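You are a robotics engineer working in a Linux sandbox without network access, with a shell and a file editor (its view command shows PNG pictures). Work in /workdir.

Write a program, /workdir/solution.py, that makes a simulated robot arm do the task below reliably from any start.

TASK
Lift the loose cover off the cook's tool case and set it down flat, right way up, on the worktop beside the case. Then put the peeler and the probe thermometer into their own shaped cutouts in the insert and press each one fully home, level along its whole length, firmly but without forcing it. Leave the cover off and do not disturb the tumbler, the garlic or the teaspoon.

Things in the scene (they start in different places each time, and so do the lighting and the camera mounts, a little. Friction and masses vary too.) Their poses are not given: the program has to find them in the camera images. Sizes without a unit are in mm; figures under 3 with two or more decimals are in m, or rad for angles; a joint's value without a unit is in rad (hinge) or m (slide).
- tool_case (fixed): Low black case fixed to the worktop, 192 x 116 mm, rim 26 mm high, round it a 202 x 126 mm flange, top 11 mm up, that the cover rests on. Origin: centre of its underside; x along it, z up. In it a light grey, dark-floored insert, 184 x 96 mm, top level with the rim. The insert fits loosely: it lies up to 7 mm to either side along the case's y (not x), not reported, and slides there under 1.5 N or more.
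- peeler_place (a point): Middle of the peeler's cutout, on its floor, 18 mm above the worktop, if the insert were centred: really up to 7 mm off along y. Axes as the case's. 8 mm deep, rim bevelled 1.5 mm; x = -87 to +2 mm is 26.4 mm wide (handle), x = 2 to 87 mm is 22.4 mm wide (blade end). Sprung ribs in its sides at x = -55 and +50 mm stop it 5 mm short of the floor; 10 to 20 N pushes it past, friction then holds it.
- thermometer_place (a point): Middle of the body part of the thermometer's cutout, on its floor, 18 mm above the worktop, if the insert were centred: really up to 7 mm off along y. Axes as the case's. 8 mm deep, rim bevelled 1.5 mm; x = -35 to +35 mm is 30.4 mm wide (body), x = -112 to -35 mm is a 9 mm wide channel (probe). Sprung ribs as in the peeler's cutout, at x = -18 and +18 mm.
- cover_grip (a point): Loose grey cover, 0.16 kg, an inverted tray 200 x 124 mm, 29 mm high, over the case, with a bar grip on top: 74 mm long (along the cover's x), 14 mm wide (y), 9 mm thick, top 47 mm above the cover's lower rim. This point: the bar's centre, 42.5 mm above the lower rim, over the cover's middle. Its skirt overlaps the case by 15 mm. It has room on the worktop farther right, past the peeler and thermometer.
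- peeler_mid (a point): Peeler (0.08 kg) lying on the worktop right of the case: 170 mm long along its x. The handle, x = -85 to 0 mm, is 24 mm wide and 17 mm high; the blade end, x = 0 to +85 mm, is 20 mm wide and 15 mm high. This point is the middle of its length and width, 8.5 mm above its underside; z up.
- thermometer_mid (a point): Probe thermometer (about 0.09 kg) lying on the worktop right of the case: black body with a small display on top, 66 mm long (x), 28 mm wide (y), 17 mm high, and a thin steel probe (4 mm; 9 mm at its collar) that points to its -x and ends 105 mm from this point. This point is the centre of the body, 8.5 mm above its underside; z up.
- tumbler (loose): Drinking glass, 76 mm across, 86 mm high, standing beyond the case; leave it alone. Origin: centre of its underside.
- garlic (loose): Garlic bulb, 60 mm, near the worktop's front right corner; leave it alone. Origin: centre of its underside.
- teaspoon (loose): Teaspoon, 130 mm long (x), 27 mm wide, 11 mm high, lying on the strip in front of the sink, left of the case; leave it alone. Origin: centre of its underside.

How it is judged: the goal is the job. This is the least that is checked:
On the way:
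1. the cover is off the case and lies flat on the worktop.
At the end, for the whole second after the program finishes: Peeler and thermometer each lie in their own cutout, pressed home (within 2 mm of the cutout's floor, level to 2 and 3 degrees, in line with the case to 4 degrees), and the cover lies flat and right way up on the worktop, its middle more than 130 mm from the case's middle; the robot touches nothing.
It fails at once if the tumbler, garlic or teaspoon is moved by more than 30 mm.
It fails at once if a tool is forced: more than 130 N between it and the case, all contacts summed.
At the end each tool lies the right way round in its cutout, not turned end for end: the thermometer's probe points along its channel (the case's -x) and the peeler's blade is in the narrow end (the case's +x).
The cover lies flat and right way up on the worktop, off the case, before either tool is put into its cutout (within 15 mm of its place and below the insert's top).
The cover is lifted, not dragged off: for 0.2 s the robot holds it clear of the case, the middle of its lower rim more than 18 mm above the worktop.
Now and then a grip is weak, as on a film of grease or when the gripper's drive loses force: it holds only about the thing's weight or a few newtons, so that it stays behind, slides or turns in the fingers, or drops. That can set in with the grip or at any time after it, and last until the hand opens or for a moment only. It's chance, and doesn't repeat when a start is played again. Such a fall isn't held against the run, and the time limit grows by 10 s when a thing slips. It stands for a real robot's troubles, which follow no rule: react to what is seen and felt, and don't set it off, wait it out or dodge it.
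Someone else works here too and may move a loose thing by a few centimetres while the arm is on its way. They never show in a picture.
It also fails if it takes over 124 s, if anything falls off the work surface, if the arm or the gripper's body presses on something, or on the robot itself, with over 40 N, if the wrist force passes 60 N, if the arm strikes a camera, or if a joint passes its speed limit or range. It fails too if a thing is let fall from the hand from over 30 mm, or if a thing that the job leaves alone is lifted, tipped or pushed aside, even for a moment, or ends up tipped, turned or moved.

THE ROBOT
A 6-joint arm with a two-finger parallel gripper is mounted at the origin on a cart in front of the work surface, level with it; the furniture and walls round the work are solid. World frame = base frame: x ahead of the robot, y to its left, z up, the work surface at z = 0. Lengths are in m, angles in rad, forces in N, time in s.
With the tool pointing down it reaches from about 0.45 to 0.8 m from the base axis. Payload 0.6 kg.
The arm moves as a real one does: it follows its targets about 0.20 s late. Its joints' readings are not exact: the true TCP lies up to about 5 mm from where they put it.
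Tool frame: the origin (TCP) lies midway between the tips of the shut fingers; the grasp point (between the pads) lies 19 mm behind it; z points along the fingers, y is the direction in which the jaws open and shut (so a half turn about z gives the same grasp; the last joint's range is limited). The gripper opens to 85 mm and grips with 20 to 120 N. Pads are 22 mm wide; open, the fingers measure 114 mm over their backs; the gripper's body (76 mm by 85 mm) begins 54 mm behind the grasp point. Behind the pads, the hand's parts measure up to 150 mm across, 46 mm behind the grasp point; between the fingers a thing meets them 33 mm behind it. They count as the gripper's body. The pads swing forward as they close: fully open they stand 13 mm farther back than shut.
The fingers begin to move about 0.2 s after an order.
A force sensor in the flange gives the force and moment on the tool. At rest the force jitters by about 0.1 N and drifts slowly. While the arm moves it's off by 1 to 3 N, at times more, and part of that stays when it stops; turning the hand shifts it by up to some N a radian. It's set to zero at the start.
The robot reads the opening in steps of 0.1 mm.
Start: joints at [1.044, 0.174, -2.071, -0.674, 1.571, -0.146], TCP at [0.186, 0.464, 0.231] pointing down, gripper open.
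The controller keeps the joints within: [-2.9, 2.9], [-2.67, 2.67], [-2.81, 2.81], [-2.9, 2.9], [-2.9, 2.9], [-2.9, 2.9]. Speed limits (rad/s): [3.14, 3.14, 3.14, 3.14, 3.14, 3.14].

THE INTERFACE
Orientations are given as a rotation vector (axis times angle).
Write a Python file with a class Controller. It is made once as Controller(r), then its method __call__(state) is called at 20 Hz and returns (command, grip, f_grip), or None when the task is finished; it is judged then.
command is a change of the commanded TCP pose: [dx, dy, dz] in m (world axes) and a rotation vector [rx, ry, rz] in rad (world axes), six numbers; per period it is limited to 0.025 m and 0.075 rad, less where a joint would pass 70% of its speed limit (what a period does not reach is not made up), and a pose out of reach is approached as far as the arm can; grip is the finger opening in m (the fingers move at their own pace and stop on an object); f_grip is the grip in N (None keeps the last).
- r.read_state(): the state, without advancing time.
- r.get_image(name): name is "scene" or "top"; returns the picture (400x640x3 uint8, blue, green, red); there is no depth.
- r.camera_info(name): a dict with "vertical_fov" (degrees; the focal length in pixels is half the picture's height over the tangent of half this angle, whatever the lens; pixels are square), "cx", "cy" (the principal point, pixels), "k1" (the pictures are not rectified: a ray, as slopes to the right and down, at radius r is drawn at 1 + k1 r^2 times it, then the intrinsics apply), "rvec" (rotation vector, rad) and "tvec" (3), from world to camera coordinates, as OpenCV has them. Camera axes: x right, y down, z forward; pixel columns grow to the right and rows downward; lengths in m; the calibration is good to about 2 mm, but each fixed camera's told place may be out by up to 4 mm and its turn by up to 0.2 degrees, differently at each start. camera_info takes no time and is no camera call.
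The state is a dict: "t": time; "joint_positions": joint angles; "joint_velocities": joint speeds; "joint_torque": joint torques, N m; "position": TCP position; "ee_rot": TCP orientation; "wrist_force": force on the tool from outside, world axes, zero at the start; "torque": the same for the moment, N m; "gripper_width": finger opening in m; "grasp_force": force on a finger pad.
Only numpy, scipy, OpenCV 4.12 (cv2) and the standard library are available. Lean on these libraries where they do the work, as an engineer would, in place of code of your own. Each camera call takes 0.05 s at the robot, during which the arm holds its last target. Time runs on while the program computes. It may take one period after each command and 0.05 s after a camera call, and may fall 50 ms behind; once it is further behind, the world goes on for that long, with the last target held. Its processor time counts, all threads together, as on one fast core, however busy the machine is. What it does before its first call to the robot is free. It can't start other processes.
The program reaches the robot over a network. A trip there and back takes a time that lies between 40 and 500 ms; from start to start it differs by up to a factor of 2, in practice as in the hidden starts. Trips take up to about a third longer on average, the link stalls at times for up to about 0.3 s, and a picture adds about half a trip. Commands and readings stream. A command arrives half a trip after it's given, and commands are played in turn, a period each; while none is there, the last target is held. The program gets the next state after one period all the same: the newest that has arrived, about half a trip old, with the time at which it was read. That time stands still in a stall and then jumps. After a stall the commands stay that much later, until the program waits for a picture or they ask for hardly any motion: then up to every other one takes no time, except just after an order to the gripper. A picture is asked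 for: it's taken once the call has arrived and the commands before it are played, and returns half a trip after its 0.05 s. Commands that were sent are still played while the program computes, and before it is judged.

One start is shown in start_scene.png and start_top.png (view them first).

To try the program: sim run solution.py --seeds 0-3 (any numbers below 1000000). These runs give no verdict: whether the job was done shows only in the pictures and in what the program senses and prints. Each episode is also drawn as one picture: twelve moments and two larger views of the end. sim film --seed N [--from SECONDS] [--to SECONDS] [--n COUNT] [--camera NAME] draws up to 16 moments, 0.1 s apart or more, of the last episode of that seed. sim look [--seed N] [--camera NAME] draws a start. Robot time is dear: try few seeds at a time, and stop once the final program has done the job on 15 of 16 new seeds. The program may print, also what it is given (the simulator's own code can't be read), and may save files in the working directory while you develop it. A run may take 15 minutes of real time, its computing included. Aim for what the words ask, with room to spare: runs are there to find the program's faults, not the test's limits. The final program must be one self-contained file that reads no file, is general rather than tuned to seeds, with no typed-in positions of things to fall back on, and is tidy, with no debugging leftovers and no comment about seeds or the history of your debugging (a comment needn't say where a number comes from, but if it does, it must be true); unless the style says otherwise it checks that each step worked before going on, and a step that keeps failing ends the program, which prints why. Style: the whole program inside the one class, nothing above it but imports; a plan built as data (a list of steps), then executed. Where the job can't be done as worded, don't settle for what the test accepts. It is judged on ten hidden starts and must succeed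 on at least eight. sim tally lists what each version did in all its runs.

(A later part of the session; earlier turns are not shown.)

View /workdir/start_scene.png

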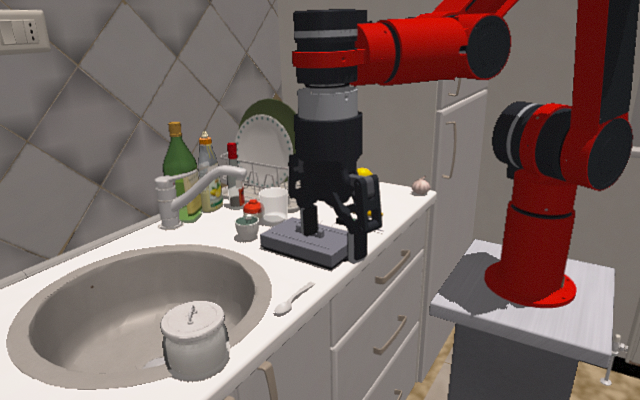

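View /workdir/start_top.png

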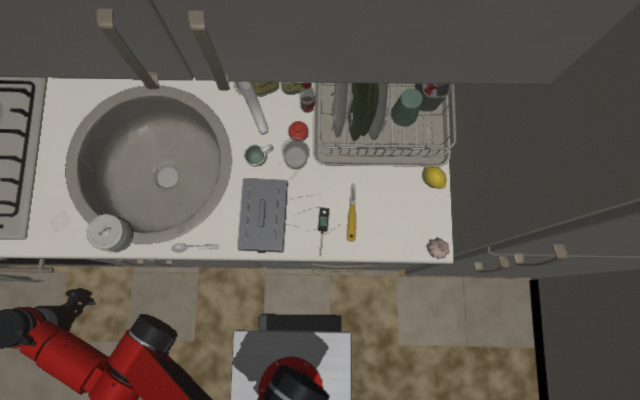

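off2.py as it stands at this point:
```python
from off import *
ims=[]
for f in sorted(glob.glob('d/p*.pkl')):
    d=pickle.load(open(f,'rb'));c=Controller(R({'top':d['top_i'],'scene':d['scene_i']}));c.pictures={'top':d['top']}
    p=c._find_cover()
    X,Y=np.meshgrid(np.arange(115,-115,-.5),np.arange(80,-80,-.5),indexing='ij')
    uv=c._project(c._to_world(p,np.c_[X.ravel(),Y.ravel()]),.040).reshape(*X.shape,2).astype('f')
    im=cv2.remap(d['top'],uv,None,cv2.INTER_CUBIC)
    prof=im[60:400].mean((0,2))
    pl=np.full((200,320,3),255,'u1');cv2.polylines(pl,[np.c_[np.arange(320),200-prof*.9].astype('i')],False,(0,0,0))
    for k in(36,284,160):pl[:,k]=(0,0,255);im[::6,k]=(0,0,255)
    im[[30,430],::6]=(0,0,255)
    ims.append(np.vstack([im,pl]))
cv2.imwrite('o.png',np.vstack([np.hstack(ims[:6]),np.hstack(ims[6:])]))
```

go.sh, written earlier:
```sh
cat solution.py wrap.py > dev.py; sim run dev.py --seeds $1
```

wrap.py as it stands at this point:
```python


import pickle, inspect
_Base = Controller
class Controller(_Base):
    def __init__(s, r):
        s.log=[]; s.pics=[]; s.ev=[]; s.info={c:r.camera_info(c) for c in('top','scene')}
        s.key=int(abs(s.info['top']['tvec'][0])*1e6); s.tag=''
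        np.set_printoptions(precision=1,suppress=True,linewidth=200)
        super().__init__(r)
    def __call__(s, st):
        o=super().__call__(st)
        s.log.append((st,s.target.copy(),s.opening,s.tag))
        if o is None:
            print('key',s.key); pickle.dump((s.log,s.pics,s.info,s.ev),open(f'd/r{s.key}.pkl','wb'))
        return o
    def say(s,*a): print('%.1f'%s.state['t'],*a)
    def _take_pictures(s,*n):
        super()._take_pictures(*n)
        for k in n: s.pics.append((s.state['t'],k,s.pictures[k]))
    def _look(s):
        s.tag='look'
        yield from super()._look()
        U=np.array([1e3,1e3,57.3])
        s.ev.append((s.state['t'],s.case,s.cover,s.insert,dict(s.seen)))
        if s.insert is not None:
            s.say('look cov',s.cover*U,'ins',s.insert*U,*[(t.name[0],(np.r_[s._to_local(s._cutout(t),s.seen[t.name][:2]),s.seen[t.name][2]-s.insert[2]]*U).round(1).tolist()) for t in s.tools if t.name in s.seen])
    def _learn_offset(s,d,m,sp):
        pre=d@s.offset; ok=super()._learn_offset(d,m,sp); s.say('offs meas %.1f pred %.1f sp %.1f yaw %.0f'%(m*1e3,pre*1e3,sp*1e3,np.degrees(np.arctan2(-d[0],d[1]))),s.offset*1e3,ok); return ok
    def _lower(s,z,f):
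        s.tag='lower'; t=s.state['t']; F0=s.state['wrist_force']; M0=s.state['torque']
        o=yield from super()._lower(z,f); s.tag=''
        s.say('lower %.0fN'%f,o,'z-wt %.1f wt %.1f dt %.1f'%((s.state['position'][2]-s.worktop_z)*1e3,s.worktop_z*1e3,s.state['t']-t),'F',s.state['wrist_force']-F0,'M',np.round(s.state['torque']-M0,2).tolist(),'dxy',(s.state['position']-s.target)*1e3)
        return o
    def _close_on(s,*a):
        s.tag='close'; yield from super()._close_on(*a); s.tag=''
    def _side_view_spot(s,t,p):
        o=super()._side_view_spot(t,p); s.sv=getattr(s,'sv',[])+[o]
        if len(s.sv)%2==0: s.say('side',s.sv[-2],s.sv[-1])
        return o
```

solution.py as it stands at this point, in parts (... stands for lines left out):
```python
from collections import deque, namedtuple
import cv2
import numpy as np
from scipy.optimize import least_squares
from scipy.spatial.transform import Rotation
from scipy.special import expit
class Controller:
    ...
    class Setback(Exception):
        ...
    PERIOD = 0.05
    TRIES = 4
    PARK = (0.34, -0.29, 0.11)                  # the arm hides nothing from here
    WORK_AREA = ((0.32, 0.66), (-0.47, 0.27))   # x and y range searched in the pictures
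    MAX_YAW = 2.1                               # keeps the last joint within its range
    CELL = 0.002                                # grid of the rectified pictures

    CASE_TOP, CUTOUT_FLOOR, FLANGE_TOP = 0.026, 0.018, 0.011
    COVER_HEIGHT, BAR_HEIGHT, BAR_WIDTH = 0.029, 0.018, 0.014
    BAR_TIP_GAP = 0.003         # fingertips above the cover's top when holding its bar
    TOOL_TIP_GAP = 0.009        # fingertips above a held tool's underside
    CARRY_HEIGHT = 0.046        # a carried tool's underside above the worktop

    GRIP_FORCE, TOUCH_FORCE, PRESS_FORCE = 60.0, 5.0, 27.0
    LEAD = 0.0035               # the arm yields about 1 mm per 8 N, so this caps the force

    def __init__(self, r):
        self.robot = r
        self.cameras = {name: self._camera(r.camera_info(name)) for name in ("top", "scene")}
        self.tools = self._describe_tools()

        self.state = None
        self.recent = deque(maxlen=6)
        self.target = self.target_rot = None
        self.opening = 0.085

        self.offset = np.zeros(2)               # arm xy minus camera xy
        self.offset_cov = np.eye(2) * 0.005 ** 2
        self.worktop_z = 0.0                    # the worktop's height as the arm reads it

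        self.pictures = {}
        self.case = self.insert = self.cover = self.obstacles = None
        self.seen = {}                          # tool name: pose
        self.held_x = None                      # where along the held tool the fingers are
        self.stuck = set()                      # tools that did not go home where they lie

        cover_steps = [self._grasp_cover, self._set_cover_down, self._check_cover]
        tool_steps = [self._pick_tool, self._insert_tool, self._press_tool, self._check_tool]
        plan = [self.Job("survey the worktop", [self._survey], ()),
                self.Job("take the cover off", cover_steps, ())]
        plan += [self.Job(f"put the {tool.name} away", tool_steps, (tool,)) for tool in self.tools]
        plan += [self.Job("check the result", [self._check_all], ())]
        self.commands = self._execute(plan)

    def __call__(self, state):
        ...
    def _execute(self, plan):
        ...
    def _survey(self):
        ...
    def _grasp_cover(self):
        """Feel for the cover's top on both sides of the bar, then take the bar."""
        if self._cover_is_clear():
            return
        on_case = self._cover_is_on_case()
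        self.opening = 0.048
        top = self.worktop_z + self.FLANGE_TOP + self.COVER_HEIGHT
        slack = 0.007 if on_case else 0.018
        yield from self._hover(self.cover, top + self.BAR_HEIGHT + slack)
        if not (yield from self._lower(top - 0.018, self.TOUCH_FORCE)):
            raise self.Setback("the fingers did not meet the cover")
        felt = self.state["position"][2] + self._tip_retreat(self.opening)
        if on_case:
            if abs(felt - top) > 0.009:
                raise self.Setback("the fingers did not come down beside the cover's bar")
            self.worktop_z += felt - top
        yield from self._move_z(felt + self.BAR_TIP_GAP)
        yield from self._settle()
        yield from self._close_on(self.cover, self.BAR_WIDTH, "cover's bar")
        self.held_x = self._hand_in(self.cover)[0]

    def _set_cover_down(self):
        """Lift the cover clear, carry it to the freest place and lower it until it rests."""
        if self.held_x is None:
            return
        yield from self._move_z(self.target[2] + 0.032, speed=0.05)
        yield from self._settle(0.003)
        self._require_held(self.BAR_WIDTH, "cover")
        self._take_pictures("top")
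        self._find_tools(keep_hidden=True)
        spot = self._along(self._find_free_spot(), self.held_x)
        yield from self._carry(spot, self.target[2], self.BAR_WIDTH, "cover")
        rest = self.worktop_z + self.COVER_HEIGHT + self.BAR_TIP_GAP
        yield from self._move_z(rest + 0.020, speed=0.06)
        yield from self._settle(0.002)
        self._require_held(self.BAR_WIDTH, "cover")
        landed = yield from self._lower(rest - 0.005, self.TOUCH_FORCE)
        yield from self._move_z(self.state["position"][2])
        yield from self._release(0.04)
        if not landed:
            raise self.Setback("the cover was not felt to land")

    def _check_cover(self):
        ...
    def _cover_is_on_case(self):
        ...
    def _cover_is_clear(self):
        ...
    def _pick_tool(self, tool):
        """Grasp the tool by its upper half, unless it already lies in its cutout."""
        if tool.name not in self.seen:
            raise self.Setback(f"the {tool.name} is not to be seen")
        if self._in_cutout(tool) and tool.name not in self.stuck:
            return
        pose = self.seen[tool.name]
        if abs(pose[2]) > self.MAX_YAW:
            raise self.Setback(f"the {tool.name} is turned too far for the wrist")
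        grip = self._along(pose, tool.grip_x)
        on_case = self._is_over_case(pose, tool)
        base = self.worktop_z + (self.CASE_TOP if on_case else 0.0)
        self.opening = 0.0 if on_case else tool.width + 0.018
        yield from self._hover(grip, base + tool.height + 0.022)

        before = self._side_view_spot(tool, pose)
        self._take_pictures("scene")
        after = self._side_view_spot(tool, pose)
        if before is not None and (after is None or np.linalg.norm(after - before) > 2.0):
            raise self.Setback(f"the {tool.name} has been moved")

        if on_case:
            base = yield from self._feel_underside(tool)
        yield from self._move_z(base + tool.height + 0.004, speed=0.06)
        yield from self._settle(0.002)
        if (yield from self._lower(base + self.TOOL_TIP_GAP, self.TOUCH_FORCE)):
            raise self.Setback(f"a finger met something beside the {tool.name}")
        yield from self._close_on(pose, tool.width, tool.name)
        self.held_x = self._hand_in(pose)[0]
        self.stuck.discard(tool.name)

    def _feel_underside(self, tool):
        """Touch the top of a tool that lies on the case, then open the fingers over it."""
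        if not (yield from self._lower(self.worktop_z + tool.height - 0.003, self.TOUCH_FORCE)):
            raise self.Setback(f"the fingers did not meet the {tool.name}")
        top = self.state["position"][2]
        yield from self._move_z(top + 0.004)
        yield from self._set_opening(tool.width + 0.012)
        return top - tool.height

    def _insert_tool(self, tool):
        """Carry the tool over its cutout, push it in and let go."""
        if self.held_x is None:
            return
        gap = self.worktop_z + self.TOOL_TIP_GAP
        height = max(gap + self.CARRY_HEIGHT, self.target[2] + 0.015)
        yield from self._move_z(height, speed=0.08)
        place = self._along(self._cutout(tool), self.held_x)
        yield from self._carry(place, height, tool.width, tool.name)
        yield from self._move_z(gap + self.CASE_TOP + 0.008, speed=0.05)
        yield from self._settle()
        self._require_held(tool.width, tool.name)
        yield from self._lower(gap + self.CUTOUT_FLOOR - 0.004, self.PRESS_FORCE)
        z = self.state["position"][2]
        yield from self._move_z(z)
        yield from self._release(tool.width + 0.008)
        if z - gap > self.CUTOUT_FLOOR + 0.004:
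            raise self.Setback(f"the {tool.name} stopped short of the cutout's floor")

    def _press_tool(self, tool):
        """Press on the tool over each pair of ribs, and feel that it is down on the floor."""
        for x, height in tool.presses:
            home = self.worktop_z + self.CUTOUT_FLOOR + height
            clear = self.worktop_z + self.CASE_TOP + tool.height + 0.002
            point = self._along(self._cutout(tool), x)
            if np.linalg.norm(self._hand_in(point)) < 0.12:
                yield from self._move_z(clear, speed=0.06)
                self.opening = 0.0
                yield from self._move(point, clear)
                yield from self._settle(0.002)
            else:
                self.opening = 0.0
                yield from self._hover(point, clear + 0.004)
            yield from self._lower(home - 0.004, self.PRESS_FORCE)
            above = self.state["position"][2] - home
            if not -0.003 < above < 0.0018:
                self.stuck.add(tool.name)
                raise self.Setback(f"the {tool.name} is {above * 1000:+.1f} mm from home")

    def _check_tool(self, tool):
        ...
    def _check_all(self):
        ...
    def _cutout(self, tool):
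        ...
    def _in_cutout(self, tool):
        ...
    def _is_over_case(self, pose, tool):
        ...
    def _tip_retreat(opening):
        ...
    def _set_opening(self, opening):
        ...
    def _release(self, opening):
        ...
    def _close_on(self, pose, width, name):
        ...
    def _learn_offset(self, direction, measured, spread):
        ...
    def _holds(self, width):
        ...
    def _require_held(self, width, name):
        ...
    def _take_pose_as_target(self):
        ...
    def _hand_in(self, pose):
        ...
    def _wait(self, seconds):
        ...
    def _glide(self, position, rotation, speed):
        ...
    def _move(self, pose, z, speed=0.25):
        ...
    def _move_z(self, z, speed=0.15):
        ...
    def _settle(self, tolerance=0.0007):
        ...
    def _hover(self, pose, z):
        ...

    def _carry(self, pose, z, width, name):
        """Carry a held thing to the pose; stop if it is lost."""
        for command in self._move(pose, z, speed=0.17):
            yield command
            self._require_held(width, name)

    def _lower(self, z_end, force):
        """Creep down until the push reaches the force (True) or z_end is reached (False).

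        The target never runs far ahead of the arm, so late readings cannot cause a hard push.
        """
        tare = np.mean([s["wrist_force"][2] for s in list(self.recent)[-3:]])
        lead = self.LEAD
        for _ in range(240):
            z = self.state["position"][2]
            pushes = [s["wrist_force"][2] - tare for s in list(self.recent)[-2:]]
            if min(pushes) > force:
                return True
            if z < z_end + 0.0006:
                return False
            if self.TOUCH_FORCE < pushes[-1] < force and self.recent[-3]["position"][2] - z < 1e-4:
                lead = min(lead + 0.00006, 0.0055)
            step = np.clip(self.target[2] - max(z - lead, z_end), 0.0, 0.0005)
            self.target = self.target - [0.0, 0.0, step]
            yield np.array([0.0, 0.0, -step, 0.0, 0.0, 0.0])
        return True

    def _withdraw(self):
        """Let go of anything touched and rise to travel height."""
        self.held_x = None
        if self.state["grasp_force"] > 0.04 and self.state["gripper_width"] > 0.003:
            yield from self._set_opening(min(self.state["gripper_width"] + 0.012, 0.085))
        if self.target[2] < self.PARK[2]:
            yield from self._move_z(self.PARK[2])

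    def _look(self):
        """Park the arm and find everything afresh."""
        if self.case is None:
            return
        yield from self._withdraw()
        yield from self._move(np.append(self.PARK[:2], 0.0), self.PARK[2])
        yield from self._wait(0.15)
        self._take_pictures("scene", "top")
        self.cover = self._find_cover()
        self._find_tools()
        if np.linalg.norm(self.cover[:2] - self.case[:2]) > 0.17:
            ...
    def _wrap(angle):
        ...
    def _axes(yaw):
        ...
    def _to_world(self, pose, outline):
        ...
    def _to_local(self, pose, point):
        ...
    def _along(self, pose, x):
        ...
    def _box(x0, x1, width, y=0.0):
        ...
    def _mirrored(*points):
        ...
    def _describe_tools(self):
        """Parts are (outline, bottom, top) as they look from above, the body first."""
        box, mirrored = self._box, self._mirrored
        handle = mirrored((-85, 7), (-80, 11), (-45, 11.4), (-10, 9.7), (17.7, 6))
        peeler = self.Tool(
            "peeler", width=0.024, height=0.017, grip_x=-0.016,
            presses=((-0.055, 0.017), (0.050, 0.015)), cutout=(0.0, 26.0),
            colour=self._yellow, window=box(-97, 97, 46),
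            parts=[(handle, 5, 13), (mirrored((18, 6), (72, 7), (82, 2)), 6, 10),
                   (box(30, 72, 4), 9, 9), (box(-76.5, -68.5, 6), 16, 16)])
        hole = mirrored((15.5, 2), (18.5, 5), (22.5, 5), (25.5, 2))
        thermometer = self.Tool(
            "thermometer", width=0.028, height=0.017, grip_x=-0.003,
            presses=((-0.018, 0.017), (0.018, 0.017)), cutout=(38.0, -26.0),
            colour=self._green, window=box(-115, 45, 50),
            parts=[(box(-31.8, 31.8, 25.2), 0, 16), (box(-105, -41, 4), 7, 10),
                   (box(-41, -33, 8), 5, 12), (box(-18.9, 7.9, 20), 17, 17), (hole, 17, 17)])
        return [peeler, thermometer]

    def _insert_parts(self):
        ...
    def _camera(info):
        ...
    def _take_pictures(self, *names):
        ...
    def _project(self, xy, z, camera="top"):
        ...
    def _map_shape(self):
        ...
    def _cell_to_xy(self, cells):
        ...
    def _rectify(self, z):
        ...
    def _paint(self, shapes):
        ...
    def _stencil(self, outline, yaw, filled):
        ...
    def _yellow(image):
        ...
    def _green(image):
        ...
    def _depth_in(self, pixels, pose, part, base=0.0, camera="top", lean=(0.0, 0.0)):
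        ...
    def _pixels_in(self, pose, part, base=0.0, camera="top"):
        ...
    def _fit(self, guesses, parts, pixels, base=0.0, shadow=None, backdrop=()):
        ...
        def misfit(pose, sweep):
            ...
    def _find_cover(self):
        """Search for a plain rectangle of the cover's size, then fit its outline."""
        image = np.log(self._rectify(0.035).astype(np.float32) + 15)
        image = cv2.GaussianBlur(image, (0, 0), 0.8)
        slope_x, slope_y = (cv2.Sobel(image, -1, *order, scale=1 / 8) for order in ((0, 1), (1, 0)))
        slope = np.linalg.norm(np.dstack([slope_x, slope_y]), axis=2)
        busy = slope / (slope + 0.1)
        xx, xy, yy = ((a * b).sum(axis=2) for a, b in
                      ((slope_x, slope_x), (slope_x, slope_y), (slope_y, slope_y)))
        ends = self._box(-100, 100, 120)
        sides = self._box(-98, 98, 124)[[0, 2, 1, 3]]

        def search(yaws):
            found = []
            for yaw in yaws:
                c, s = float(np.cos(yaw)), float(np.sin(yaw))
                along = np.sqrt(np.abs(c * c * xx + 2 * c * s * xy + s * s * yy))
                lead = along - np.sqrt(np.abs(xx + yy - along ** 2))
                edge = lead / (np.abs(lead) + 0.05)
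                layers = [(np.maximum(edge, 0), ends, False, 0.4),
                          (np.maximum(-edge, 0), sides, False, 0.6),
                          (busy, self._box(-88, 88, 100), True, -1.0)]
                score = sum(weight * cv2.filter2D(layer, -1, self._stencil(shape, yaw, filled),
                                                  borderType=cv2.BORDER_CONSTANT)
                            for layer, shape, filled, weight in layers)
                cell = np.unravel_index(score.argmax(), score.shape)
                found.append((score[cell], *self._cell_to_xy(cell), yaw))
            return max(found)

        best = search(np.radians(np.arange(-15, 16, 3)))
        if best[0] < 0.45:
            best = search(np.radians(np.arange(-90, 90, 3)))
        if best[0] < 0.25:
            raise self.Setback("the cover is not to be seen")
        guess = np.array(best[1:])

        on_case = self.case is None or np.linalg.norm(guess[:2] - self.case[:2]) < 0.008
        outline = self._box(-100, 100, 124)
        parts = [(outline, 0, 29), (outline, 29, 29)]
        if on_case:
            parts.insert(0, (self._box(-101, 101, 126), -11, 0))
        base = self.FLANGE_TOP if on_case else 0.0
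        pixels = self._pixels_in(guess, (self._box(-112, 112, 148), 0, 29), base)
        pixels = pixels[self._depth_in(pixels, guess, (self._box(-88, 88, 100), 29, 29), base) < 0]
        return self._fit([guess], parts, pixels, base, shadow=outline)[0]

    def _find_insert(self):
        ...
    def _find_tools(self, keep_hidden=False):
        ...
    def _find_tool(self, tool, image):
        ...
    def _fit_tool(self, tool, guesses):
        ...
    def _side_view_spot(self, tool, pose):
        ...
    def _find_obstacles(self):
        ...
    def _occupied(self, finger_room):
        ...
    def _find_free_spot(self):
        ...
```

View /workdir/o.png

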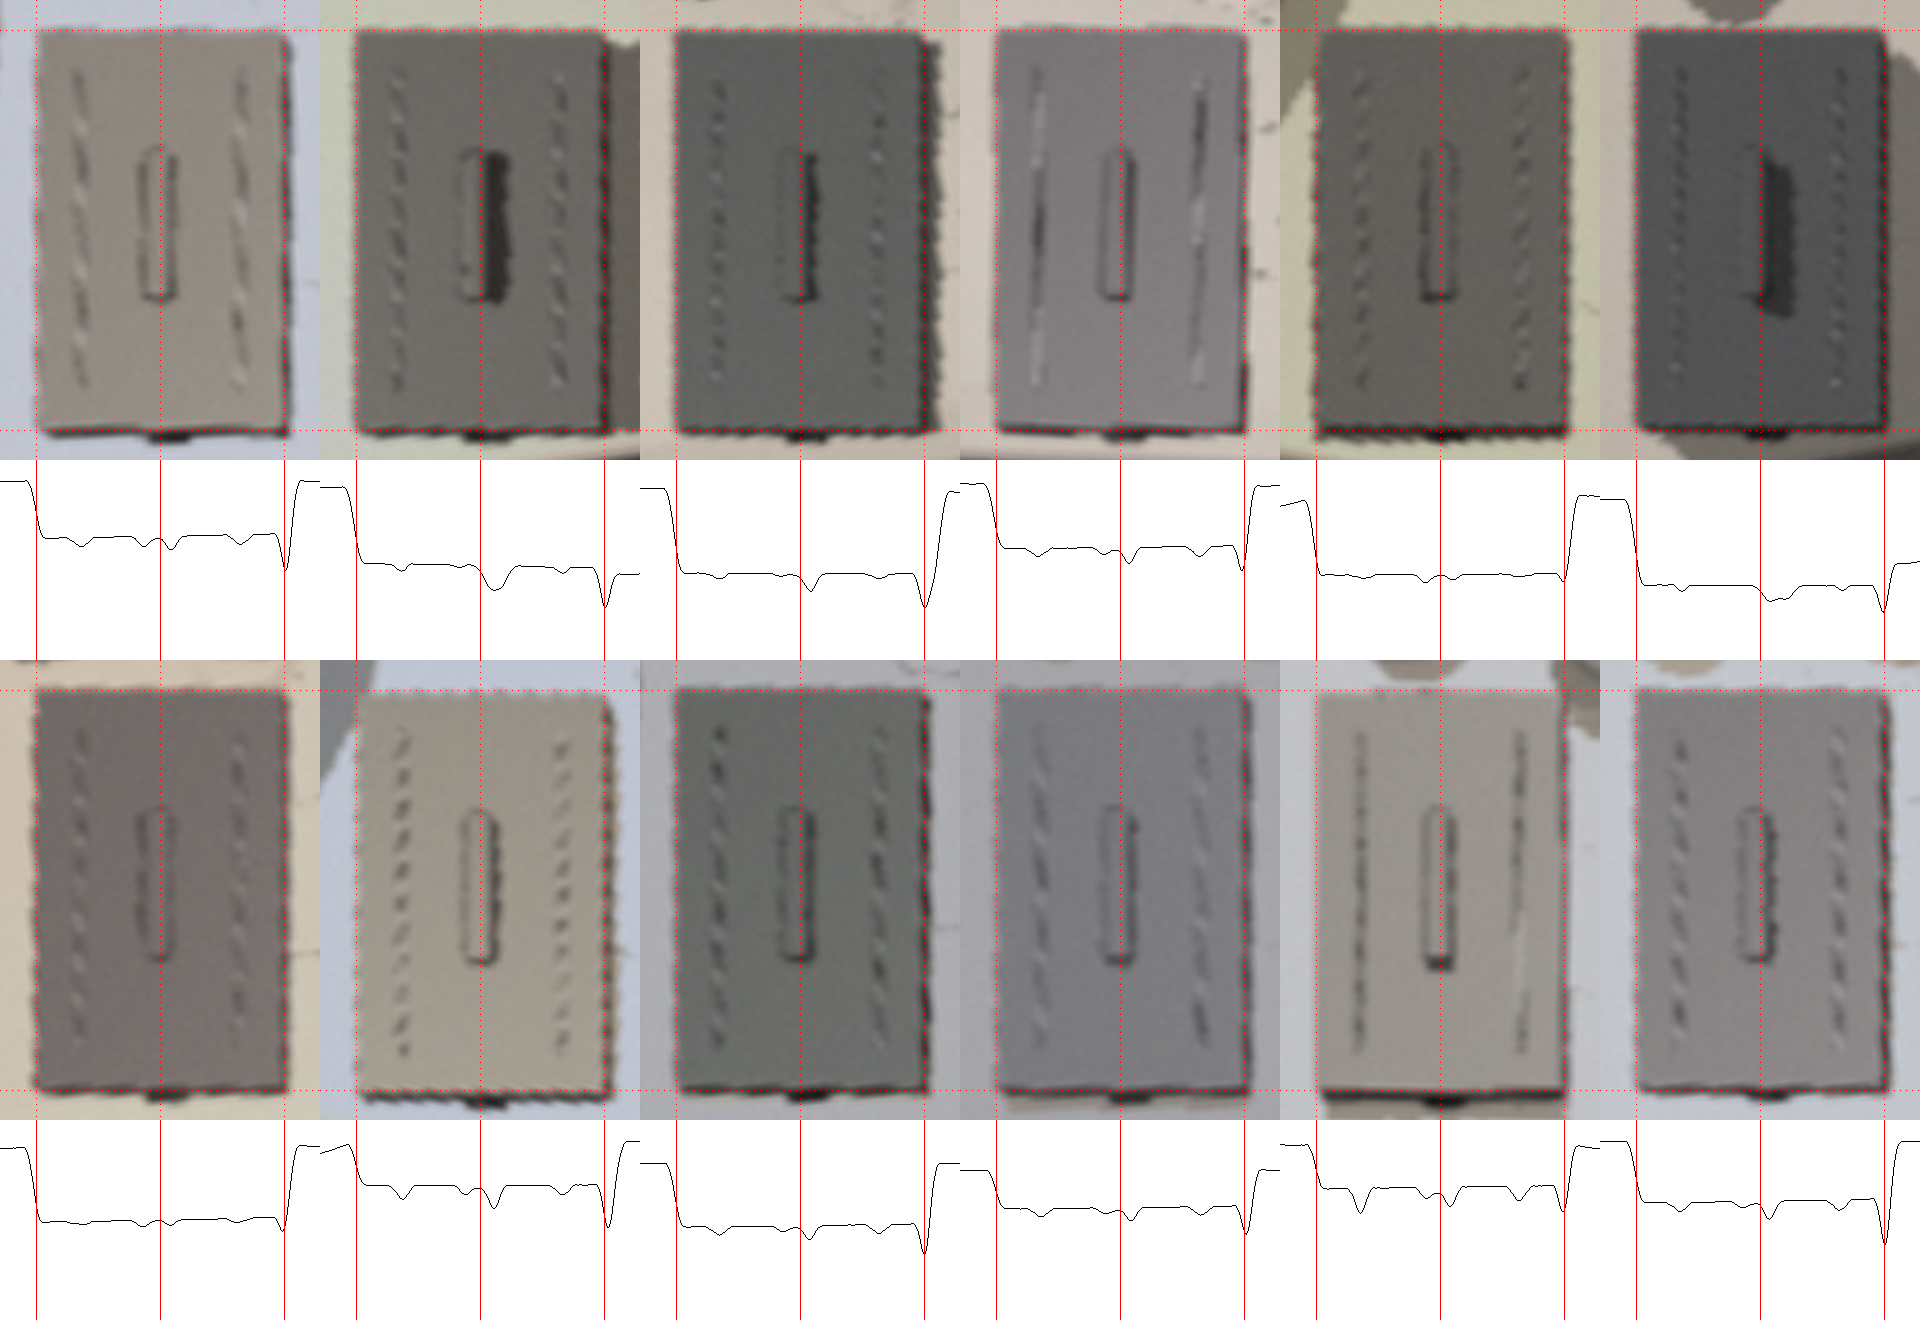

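```bash
cd /workdir; python3 - <<'E'
s=open('solution.py').read()
def between(a,b,new):
    global s
    i=s.index(a);j=s.index(b,i);s=s[:i]+new+s[j:]
between('    def _lower(','    def _withdraw','''    def _lower(self, z_end, force):
        """Creep down until the push reaches the force, ease off and return the wrench felt.

        Returns None if z_end is reached first. The target never runs far ahead of the arm,
        so late readings cannot cause a hard push. Under load the arm gives as much outward
        as upward, so the target is drawn inward too; that keeps the push vertical.
        """
        def wrench(count):
            states = list(self.recent)[-count:]
            return np.mean([np.append(s["wrist_force"], s["torque"]) for s in states], axis=0)

        tare = wrench(4)
        xy = self.target[:2]
        inward = -xy / np.linalg.norm(xy)
        lowest, stalled = np.inf, 0
        while True:
            z, felt = self.state["position"][2], wrench(2) - tare
            if z < z_end + 0.0006:
                felt = None
                break
            lowest, stalled = (z, 0) if z < lowest - 0.0003 else (lowest, stalled + 1)
            if felt[2] > force or stalled > 50:
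                break
            if felt[2] < 3.0:
                goal = np.append(xy, max(z - self.LEAD, z_end))
            else:
                give = self.COMPLIANCE * min(felt[2] + 10.0, force + 8.0)
                goal = np.append(xy + give * inward, z - give)
            step = np.clip(goal - self.target, -0.0006, 0.0006)
            self.target = self.target + step
            yield np.append(step, np.zeros(3))
        yield from self._glide(np.append(xy, z if felt is not None else z_end), self.target_rot, 0.05)
        return felt

''')
between('    GRIP_FORCE, TOUCH','    def __init__','''    GRIP_FORCE, TOUCH_FORCE, PRESS_FORCE = 60.0, 4.5, 25.0
    COMPLIANCE = 0.0002         # how far the arm gives per newton
    LEAD = 0.003                # how far the target may run ahead when feeling the way down
    SENSOR_HEIGHT = 0.21        # force sensor above the fingertips
    PAD_SQUASH = 0.001          # how far the fingertips give when pressing

''')
s=s.replace("if not (yield from self._lower(top - 0.018, self.TOUCH_FORCE)):","if (yield from self._lower(top - 0.018, self.TOUCH_FORCE)) is None:")
s=s.replace('felt = self.state["position"][2] + self._tip_retreat','felt = self.target[2] + self._tip_retreat')
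s=s.replace('''        landed = yield from self._lower(rest - 0.005, self.TOUCH_FORCE)
        yield from self._move_z(self.state["position"][2])
''','''        landing = yield from self._lower(rest - 0.005, self.TOUCH_FORCE)
''').replace("if not landed:","if landing is None:")
s=s.replace("if (yield from self._lower(base + self.TOOL_TIP_GAP, self.TOUCH_FORCE)):","if (yield from self._lower(base + self.TOOL_TIP_GAP, self.TOUCH_FORCE)) is not None:")
s=s.replace('''if not (yield from self._lower(self.worktop_z + tool.height - 0.003, self.TOUCH_FORCE)):''','''if (yield from self._lower(self.worktop_z + 0.012, self.TOUCH_FORCE)) is None:''').replace('top = self.state["position"][2]','top = self.target[2]')
between('        place = self._along(self._cutout(tool), self.held_x)','    def _press_tool','''        cutout = self._cutout(tool)
        yield from self._carry(self._along(cutout, self.held_x), height, tool.width, tool.name)
        yield from self._move_z(gap + self.CASE_TOP + 0.007, speed=0.05)
        for tries_left in (2, 1, 0):
            yield from self._settle()
            self._require_held(tool.width, tool.name)
            felt = yield from self._lower(gap + self.CUTOUT_FLOOR - 0.002, self.PRESS_FORCE)
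            depth = gap + self.CASE_TOP - self.target[2]
            if felt is None or depth > 0.006 or not tries_left:
                break
            dx, dy = self._way_off_rim(felt, depth, cutout[2])
            if dx == dy == 0:
                break
            self.held_x += dx
            self.offset = self.offset + dy * self._axes(cutout[2])[1]
            yield from self._move_z(gap + self.CASE_TOP + 0.004, speed=0.03)
            yield from self._move(self._along(cutout, self.held_x), self.target[2], speed=0.02)
            yield from self._wait(0.3)
        yield from self._release(tool.width + 0.008)
        if depth < 0.0025:
            raise self.Setback(f"the {tool.name} did not enter its cutout")

    def _way_off_rim(self, wrench, depth, yaw):
        """A step (along, across) away from the point where a held tool bears on the rim."""
        fx, fy, fz, mx, my, _ = wrench
        lever = self.SENSOR_HEIGHT + self.TOOL_TIP_GAP
        along, across = self._axes(yaw) @ [-(my + lever * fx), mx - lever * fy] / max(fz, 1.0)
        if abs(across) > 0.005 and depth < 0.0025:
            return 0.0, -0.0025 * np.sign(across)
        if abs(along) > 0.012:
            return -0.003 * np.sign(along), 0.0
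        return 0.0, 0.0

''')
s=s.replace("home = self.worktop_z + self.CUTOUT_FLOOR + height","home = self.worktop_z + self.CUTOUT_FLOOR + height - self.PAD_SQUASH")
s=s.replace('above = self.state["position"][2] - home','above = self.target[2] - home').replace("< above < 0.0018","< above < 0.0015")
between('        handle = mirrored','        peeler = self.Tool','        handle = mirrored((-83.3, 7), (-78, 11), (-43, 11.4), (-8, 9.7), (19.4, 6))\n')
s=s.replace("(mirrored((18, 6), (72, 7), (82, 2)), 6, 10)","(mirrored((20, 6), (74, 7), (83.5, 2)), 6, 10)").replace("(box(30, 72, 4), 9, 9), (box(-76.5, -68.5, 6), 16, 16)","(box(32, 74, 4), 9, 9), (box(-74.8, -66.8, 6), 16, 16)")
s=s.replace("parts = [(outline, 0, 29), (outline, 29, 29)]","parts = [(outline, 0, 29), (self._box(-100, -99, 124), 0, 29), (outline, 29, 29)]")
open('solution.py','w').write(s)
s=open('wrap.py').read()
between("        s.say('lower","        return o","""        px=None if o is None else (np.array([-(o[4]+.219*o[0]),o[3]-.219*o[1]])/o[2]*1e3)
        s.say('lower %.0fN'%f,'z-wt %.1f wt %.1f dt %.1f'%((s.target[2]-s.worktop_z)*1e3,s.worktop_z*1e3,s.state['t']-t),*(() if o is None else ('F',o[:3],'at',px)),'dxy',(s.state['position']-s.target)[:2]*1e3)
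""")
s=s.replace("        if o is None:\n","        if o is None or (st['t']>122 and len(s.log)%20==0):\n")
open('wrap.py','w').write(s)
E
python3 off2.py; sh go.sh 0-3
```

View /workdir/o.png

```text
seed 0: ran (112.32 s, 2.62 s of it while the program computed)
  peaks (forces smoothed over 0.04 s; joint_speed as a share of its limit): {'wrist_N': 36.99, 'joint_speed': 0.36}
  printed:
    11.2 lower 4N z-wt 38.2 wt 0.0 dt 5.5 F [-2.5 -0.4  5.8] at [13.8 33.8] dxy [1.5 0.2]
    14.4 offs meas -0.7 pred 0.0 sp 0.7 yaw -11 [-0.1 -0.7] True
    23.7 lower 4N z-wt 32.3 wt 2.1 dt 4.2 F [-0.6  1.1  4.9] at [-14.1 -19.3] dxy [ 1.3 -1. ]
    26.1 look cov [ 481.9 -281.2    0.3] ins [475.   87.7 -11.3] ('p', [32.1, -272.7, 21.8]) ('t', [3.3, -125.2, 22.0])
    30.0 side [362.4 206.7] [362.2 206.8]
    34.0 lower 4N z-wt 9.0 wt 2.1 dt 2.5 dxy [-0. -0.]
    35.4 offs meas -2.9 pred -0.6 sp 1.6 yaw 11 [ 3.  -1.5] True
    43.3 lower 25N z-wt 35.2 wt 2.1 dt 4.5 F [ 3.4  0.  11.4] at [-19.6  17.4] dxy [1.5 0. ]
    48.4 lower 25N z-wt 27.2 wt 2.1 dt 4.2 F [-6.3 -0.1 25.4] at [-1.4 -0.4] dxy [-0.9 -0.3]
    55.4 lower 25N z-wt 34.0 wt 2.1 dt 5.2 F [-0.2  1.1 22.3] at [3.4 2. ] dxy [1.7 0.2]
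    62.6 lower 25N z-wt 31.5 wt 2.1 dt 5.5 F [ 3.2  0.7 10.4] at [-17.5   5.3] dxy [ 1.1 -0.2]
    65.1 look cov [ 484.3 -279.3    0.8] ins [475.   87.7 -11.3] ('p', [-0.0, -1.0, -0.7]) ('t', [3.3, -125.2, 21.9])
    69.0 side [327.4 212.4] [327.2 212.1]
    72.7 lower 4N z-wt 9.0 wt 2.1 dt 2.5 dxy [-0. -0.]
    74.2 offs meas -2.5 pred -4.3 sp 1.2 yaw 11 [ 0.3 -3.4] True
    75.2 s: try 1 to put the thermometer away failed: the thermometer slipped out of the fingers
    77.1 look cov [ 481.9 -281.2    0.3] ins [475.   87.7 -11.3] ('p', [-0.1, -1.0, -0.7]) ('t', [2.9, -125.3, 22.9])
    81.3 side [327.4 212.4] [327.2 212.1]
    85.1 lower 4N z-wt 9.0 wt 2.1 dt 2.5 dxy [ 0. -0.]
    86.7 offs meas -2.6 pred -3.3 sp 1.2 yaw 12 [-0.4 -3.2] True
    95.3 lower 25N z-wt 27.2 wt 2.1 dt 6.3 F [-5.6  0.6 25.1] at [-3.1 -2. ] dxy [-1.1  0.2]
    100.5 lower 25N z-wt 33.6 wt 2.1 dt 3.5 F [-12.2   1.1  25.5] at [8.9 0.1] dxy [1.1 0.5]
    106.9 lower 25N z-wt 33.7 wt 2.1 dt 5.1 F [-0.2  1.6 18. ] at [-2.1 -1.3] dxy [ 0.8 -0.2]
    109.3 look cov [ 482.  -281.1    0.3] ins [475.3  88.9 -11.3] ('p', [-0.1, -1.4, -0.7]) ('t', [-0.5, -1.2, 0.3])
    Done: the cover is off and both tools are home.
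    key 26903
seed 1: ran (102.27 s, 1.62 s of it while the program computed)
  peaks (forces smoothed over 0.04 s; joint_speed as a share of its limit): {'wrist_N': 40.55, 'joint_speed': 0.27}
  printed:
    11.7 lower 4N z-wt 38.2 wt 0.0 dt 6.3 F [-2.1 -0.7  5.6] at [-7.6 34.7] dxy [1.4 0.3]
    14.3 offs meas -8.1 pred 0.0 sp 0.8 yaw 10 [ 1.4 -7.8] True
    25.4 lower 4N z-wt 32.2 wt 2.1 dt 4.9 F [-1.3  1.   5.5] at [ 4.3 -6.3] dxy [ 1.3 -1.1]
    27.8 look cov [ 475.9 -273.8    0.1] ins [466.  118.8  10.2] ('p', [-45.2, -204.7, -14.9]) ('t', [-78.7, -254.0, -21.6])
    32.0 side [362.  218.2] [362.  218.3]
    36.3 lower 4N z-wt 9.0 wt 2.1 dt 2.8 dxy [ 0. -0.]
    37.9 offs meas -8.3 pred -7.7 sp 1.3 yaw -5 [ 0.4 -8.1] True
    47.0 lower 25N z-wt 27.2 wt 2.1 dt 6.1 F [-8.3 -0.4 25.6] at [5.7 2.5] dxy [-0.8 -0.2]
    53.5 lower 25N z-wt 33.9 wt 2.1 dt 4.5 F [-2.   1.5 25.1] at [ 4.1 -3.1] dxy [ 1.7 -0.4]
    61.5 lower 25N z-wt 31.5 wt 2.1 dt 6.3 F [5.2 1.  5.2] at [-27.8  13.7] dxy [1.3 0.2]
    64.2 look cov [ 475.6 -273.6    0.2] ins [466.2 117.9  10.2] ('p', [0.5, -1.2, -0.5]) ('t', [-78.7, -253.1, -21.6])
    68.1 side [363.3 199.7] [363.4 199.9]
    72.5 lower 4N z-wt 9.0 wt 2.1 dt 2.9 dxy [ 0. -0.]
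    74.1 offs meas -7.1 pred -7.8 sp 1.9 yaw -11 [ 1. -8.] True
    82.1 lower 25N z-wt 27.2 wt 2.1 dt 4.7 F [-13.2  -1.9  25.6] at [ 4.6 -0.1] dxy [-0.7 -0.4]
    89.6 lower 25N z-wt 33.7 wt 2.1 dt 5.6 F [-2.4  1.2 19.3] at [ 7.9 -2.8] dxy [ 1.  -0.3]
    96.4 lower 25N z-wt 33.8 wt 2.1 dt 5.4 F [ 2.2  0.3 11.4] at [-3.3  4.9] dxy [1.  0.1]
    98.9 look cov [ 475.6 -273.6    0.2] ins [466.2 117.9  10.2] ('p', [0.2, -1.7, -0.5]) ('t', [-1.5, -1.3, -0.2])
    Done: the cover is off and both tools are home.
    key 35278
seed 2: ran (102.68 s, 3.49 s of it while the program computed)
  peaks (forces smoothed over 0.04 s; joint_speed as a share of its limit): {'wrist_N': 42.61, 'joint_speed': 0.36}; upsets: ['peeler was moved 19 mm at 18.6 s']
  printed:
    12.1 lower 4N z-wt 38.2 wt 0.0 dt 6.2 F [-1.6 -0.2  4.5] at [-1.6 22.7] dxy [1.2 0.1]
    15.2 offs meas -2.4 pred 0.0 sp 0.8 yaw -9 [-0.4 -2.4] True
    25.6 lower 4N z-wt 32.3 wt 2.1 dt 4.9 F [-1.6  0.9  5.2] at [ 24.5 -14. ] dxy [ 1.2 -0.9]
    28.1 look cov [ 478.6 -285.2    0.2] ins [465.6  87.5  -9.4] ('p', [72.6, -280.5, 7.2]) ('t', [0.8, -130.4, 24.5])
    32.7 side [354.5 205.4] [354.8 205.3]
    37.1 lower 4N z-wt 9.0 wt 2.1 dt 2.9 dxy [ 0. -0.]
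    38.8 offs meas -3.7 pred -2.4 sp 1.7 yaw -2 [ 0.6 -2.7] True
    49.1 lower 25N z-wt 27.2 wt 2.1 dt 6.7 F [-4.9 -0.5 25.3] at [-1.8 -4.5] dxy [0.1 0.2]
    55.9 lower 25N z-wt 33.9 wt 2.1 dt 4.7 F [-1.6  1.4 25.3] at [5.6 0.8] dxy [1.5 0.3]
    63.5 lower 25N z-wt 31.5 wt 2.1 dt 5.9 F [ 3.1  0.9 10.7] at [-16.4   1.7] dxy [ 1.2 -0.3]
    66.1 look cov [ 446.5 -154.8    0.4] ins [466.   89.8  -9.4] ('p', [-0.1, -0.6, -0.9]) ('t', [0.8, -132.8, 24.5])
    70.3 side [332.8 213.5] [332.8 213.6]
    74.7 lower 4N z-wt 9.0 wt 2.1 dt 2.9 dxy [ 0. -0.]
    76.3 offs meas -2.3 pred -2.8 sp 1.2 yaw 15 [-0.1 -2.6] True
    83.6 lower 25N z-wt 27.2 wt 2.1 dt 4.8 F [-9.1  0.  25.6] at [5. 2.] dxy [-1.7  0.5]
    89.5 lower 25N z-wt 33.6 wt 2.1 dt 4.0 F [-8.9  1.3 25.9] at [ 7.3 -4.8] dxy [0.7 0.3]
    96.3 lower 25N z-wt 33.6 wt 2.1 dt 5.5 F [-2.5  1.7 19.8] at [-3.1 -1.6] dxy [0.6 0. ]
    98.7 look cov [ 478.6 -285.1    0.2] ins [466.5  93.2  -9.4] ('p', [0.1, -0.5, -0.4]) ('t', [-2.7, -0.6, -2.2])
    Done: the cover is off and both tools are home.
    key 22600
seed 3: ran (82.42 s, 1.55 s of it while the program computed)
  peaks (forces smoothed over 0.04 s; joint_speed as a share of its limit): {'wrist_N': 38.25, 'joint_speed': 0.27}; upsets: ['peeler was moved 25 mm at 2.9 s']
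  printed:
    10.4 lower 4N z-wt 38.2 wt 0.0 dt 5.2 F [-2.4 -0.7  4.9] at [18.7 41. ] dxy [1.2 0.2]
    13.4 offs meas 2.4 pred 0.0 sp 0.7 yaw 2 [-0.1  2.4] True
    21.8 lower 4N z-wt 32.4 wt 2.1 dt 3.9 F [-1.7  1.   5.9] at [9.2 4.2] dxy [ 1.5 -1.1]
    24.1 look cov [ 484.9 -272.4    2.3] ins [457.5  72.7   2. ] ('p', [-5.0, -240.8, -3.4]) ('t', [-42.6, -127.4, -8.4])
    27.5 side [363.9 213.9] [364.  214.1]
    30.9 lower 4N z-wt 9.0 wt 2.1 dt 2.2 dxy [-0. -0.]
    32.2 offs meas -0.3 pred 2.4 sp 1.5 yaw -1 [-1.4  1.8] True
    39.2 lower 25N z-wt 30.4 wt 2.1 dt 3.9 F [-6.9 -1.6 25.4] at [9.8 1.5] dxy [-0.7 -0. ]
    43.9 lower 25N z-wt 33.9 wt 2.1 dt 2.9 F [-10.7  -0.5  26.5] at [10.8 -0.6] dxy [1.7 0.2]
    50.6 lower 25N z-wt 31.5 wt 2.1 dt 5.1 F [5.5 1.3 7.1] at [-24.7   5.2] dxy [ 1.5 -0.4]
    53.1 look cov [ 484.8 -271.2    2. ] ins [457.5  73.9   2. ] ('p', [0.4, -1.4, -0.7]) ('t', [-42.6, -128.6, -8.4])
    56.7 side [344.2 216.2] [344.3 216.3]
    60.1 lower 4N z-wt 9.0 wt 2.1 dt 2.3 dxy [-0. -0.]
    61.6 offs meas 1.6 pred 1.7 sp 1.2 yaw -6 [-1.5  1.8] True
    68.7 lower 25N z-wt 27.3 wt 2.1 dt 4.8 F [-8.4 -1.6 25.6] at [2.  2.2] dxy [-1.1 -0. ]
    73.2 lower 25N z-wt 33.6 wt 2.1 dt 2.9 F [-16.9   0.1  25. ] at [17.3 -0. ] dxy [ 0.8 -0.2]
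    77.4 lower 25N z-wt 33.6 wt 2.1 dt 3.0 F [-13.4  -0.3  26.2] at [ 6.1 -1. ] dxy [0.9 0. ]
    79.7 look cov [ 484.4 -272.2    1.8] ins [457.4  76.2   2. ] ('p', [0.5, -1.8, -0.6]) ('t', [-1.6, -1.2, -0.0])
    Done: the cover is off and both tools are home.
    key 29296
seed 0 drawn, picture: /workdir/pics/film_25_0.png
seed 1 drawn, picture: /workdir/pics/film_25_1.png
seed 2 drawn, picture: /workdir/pics/film_25_2.png
seed 3 drawn, picture: /workdir/pics/film_25_3.png
4 run
```

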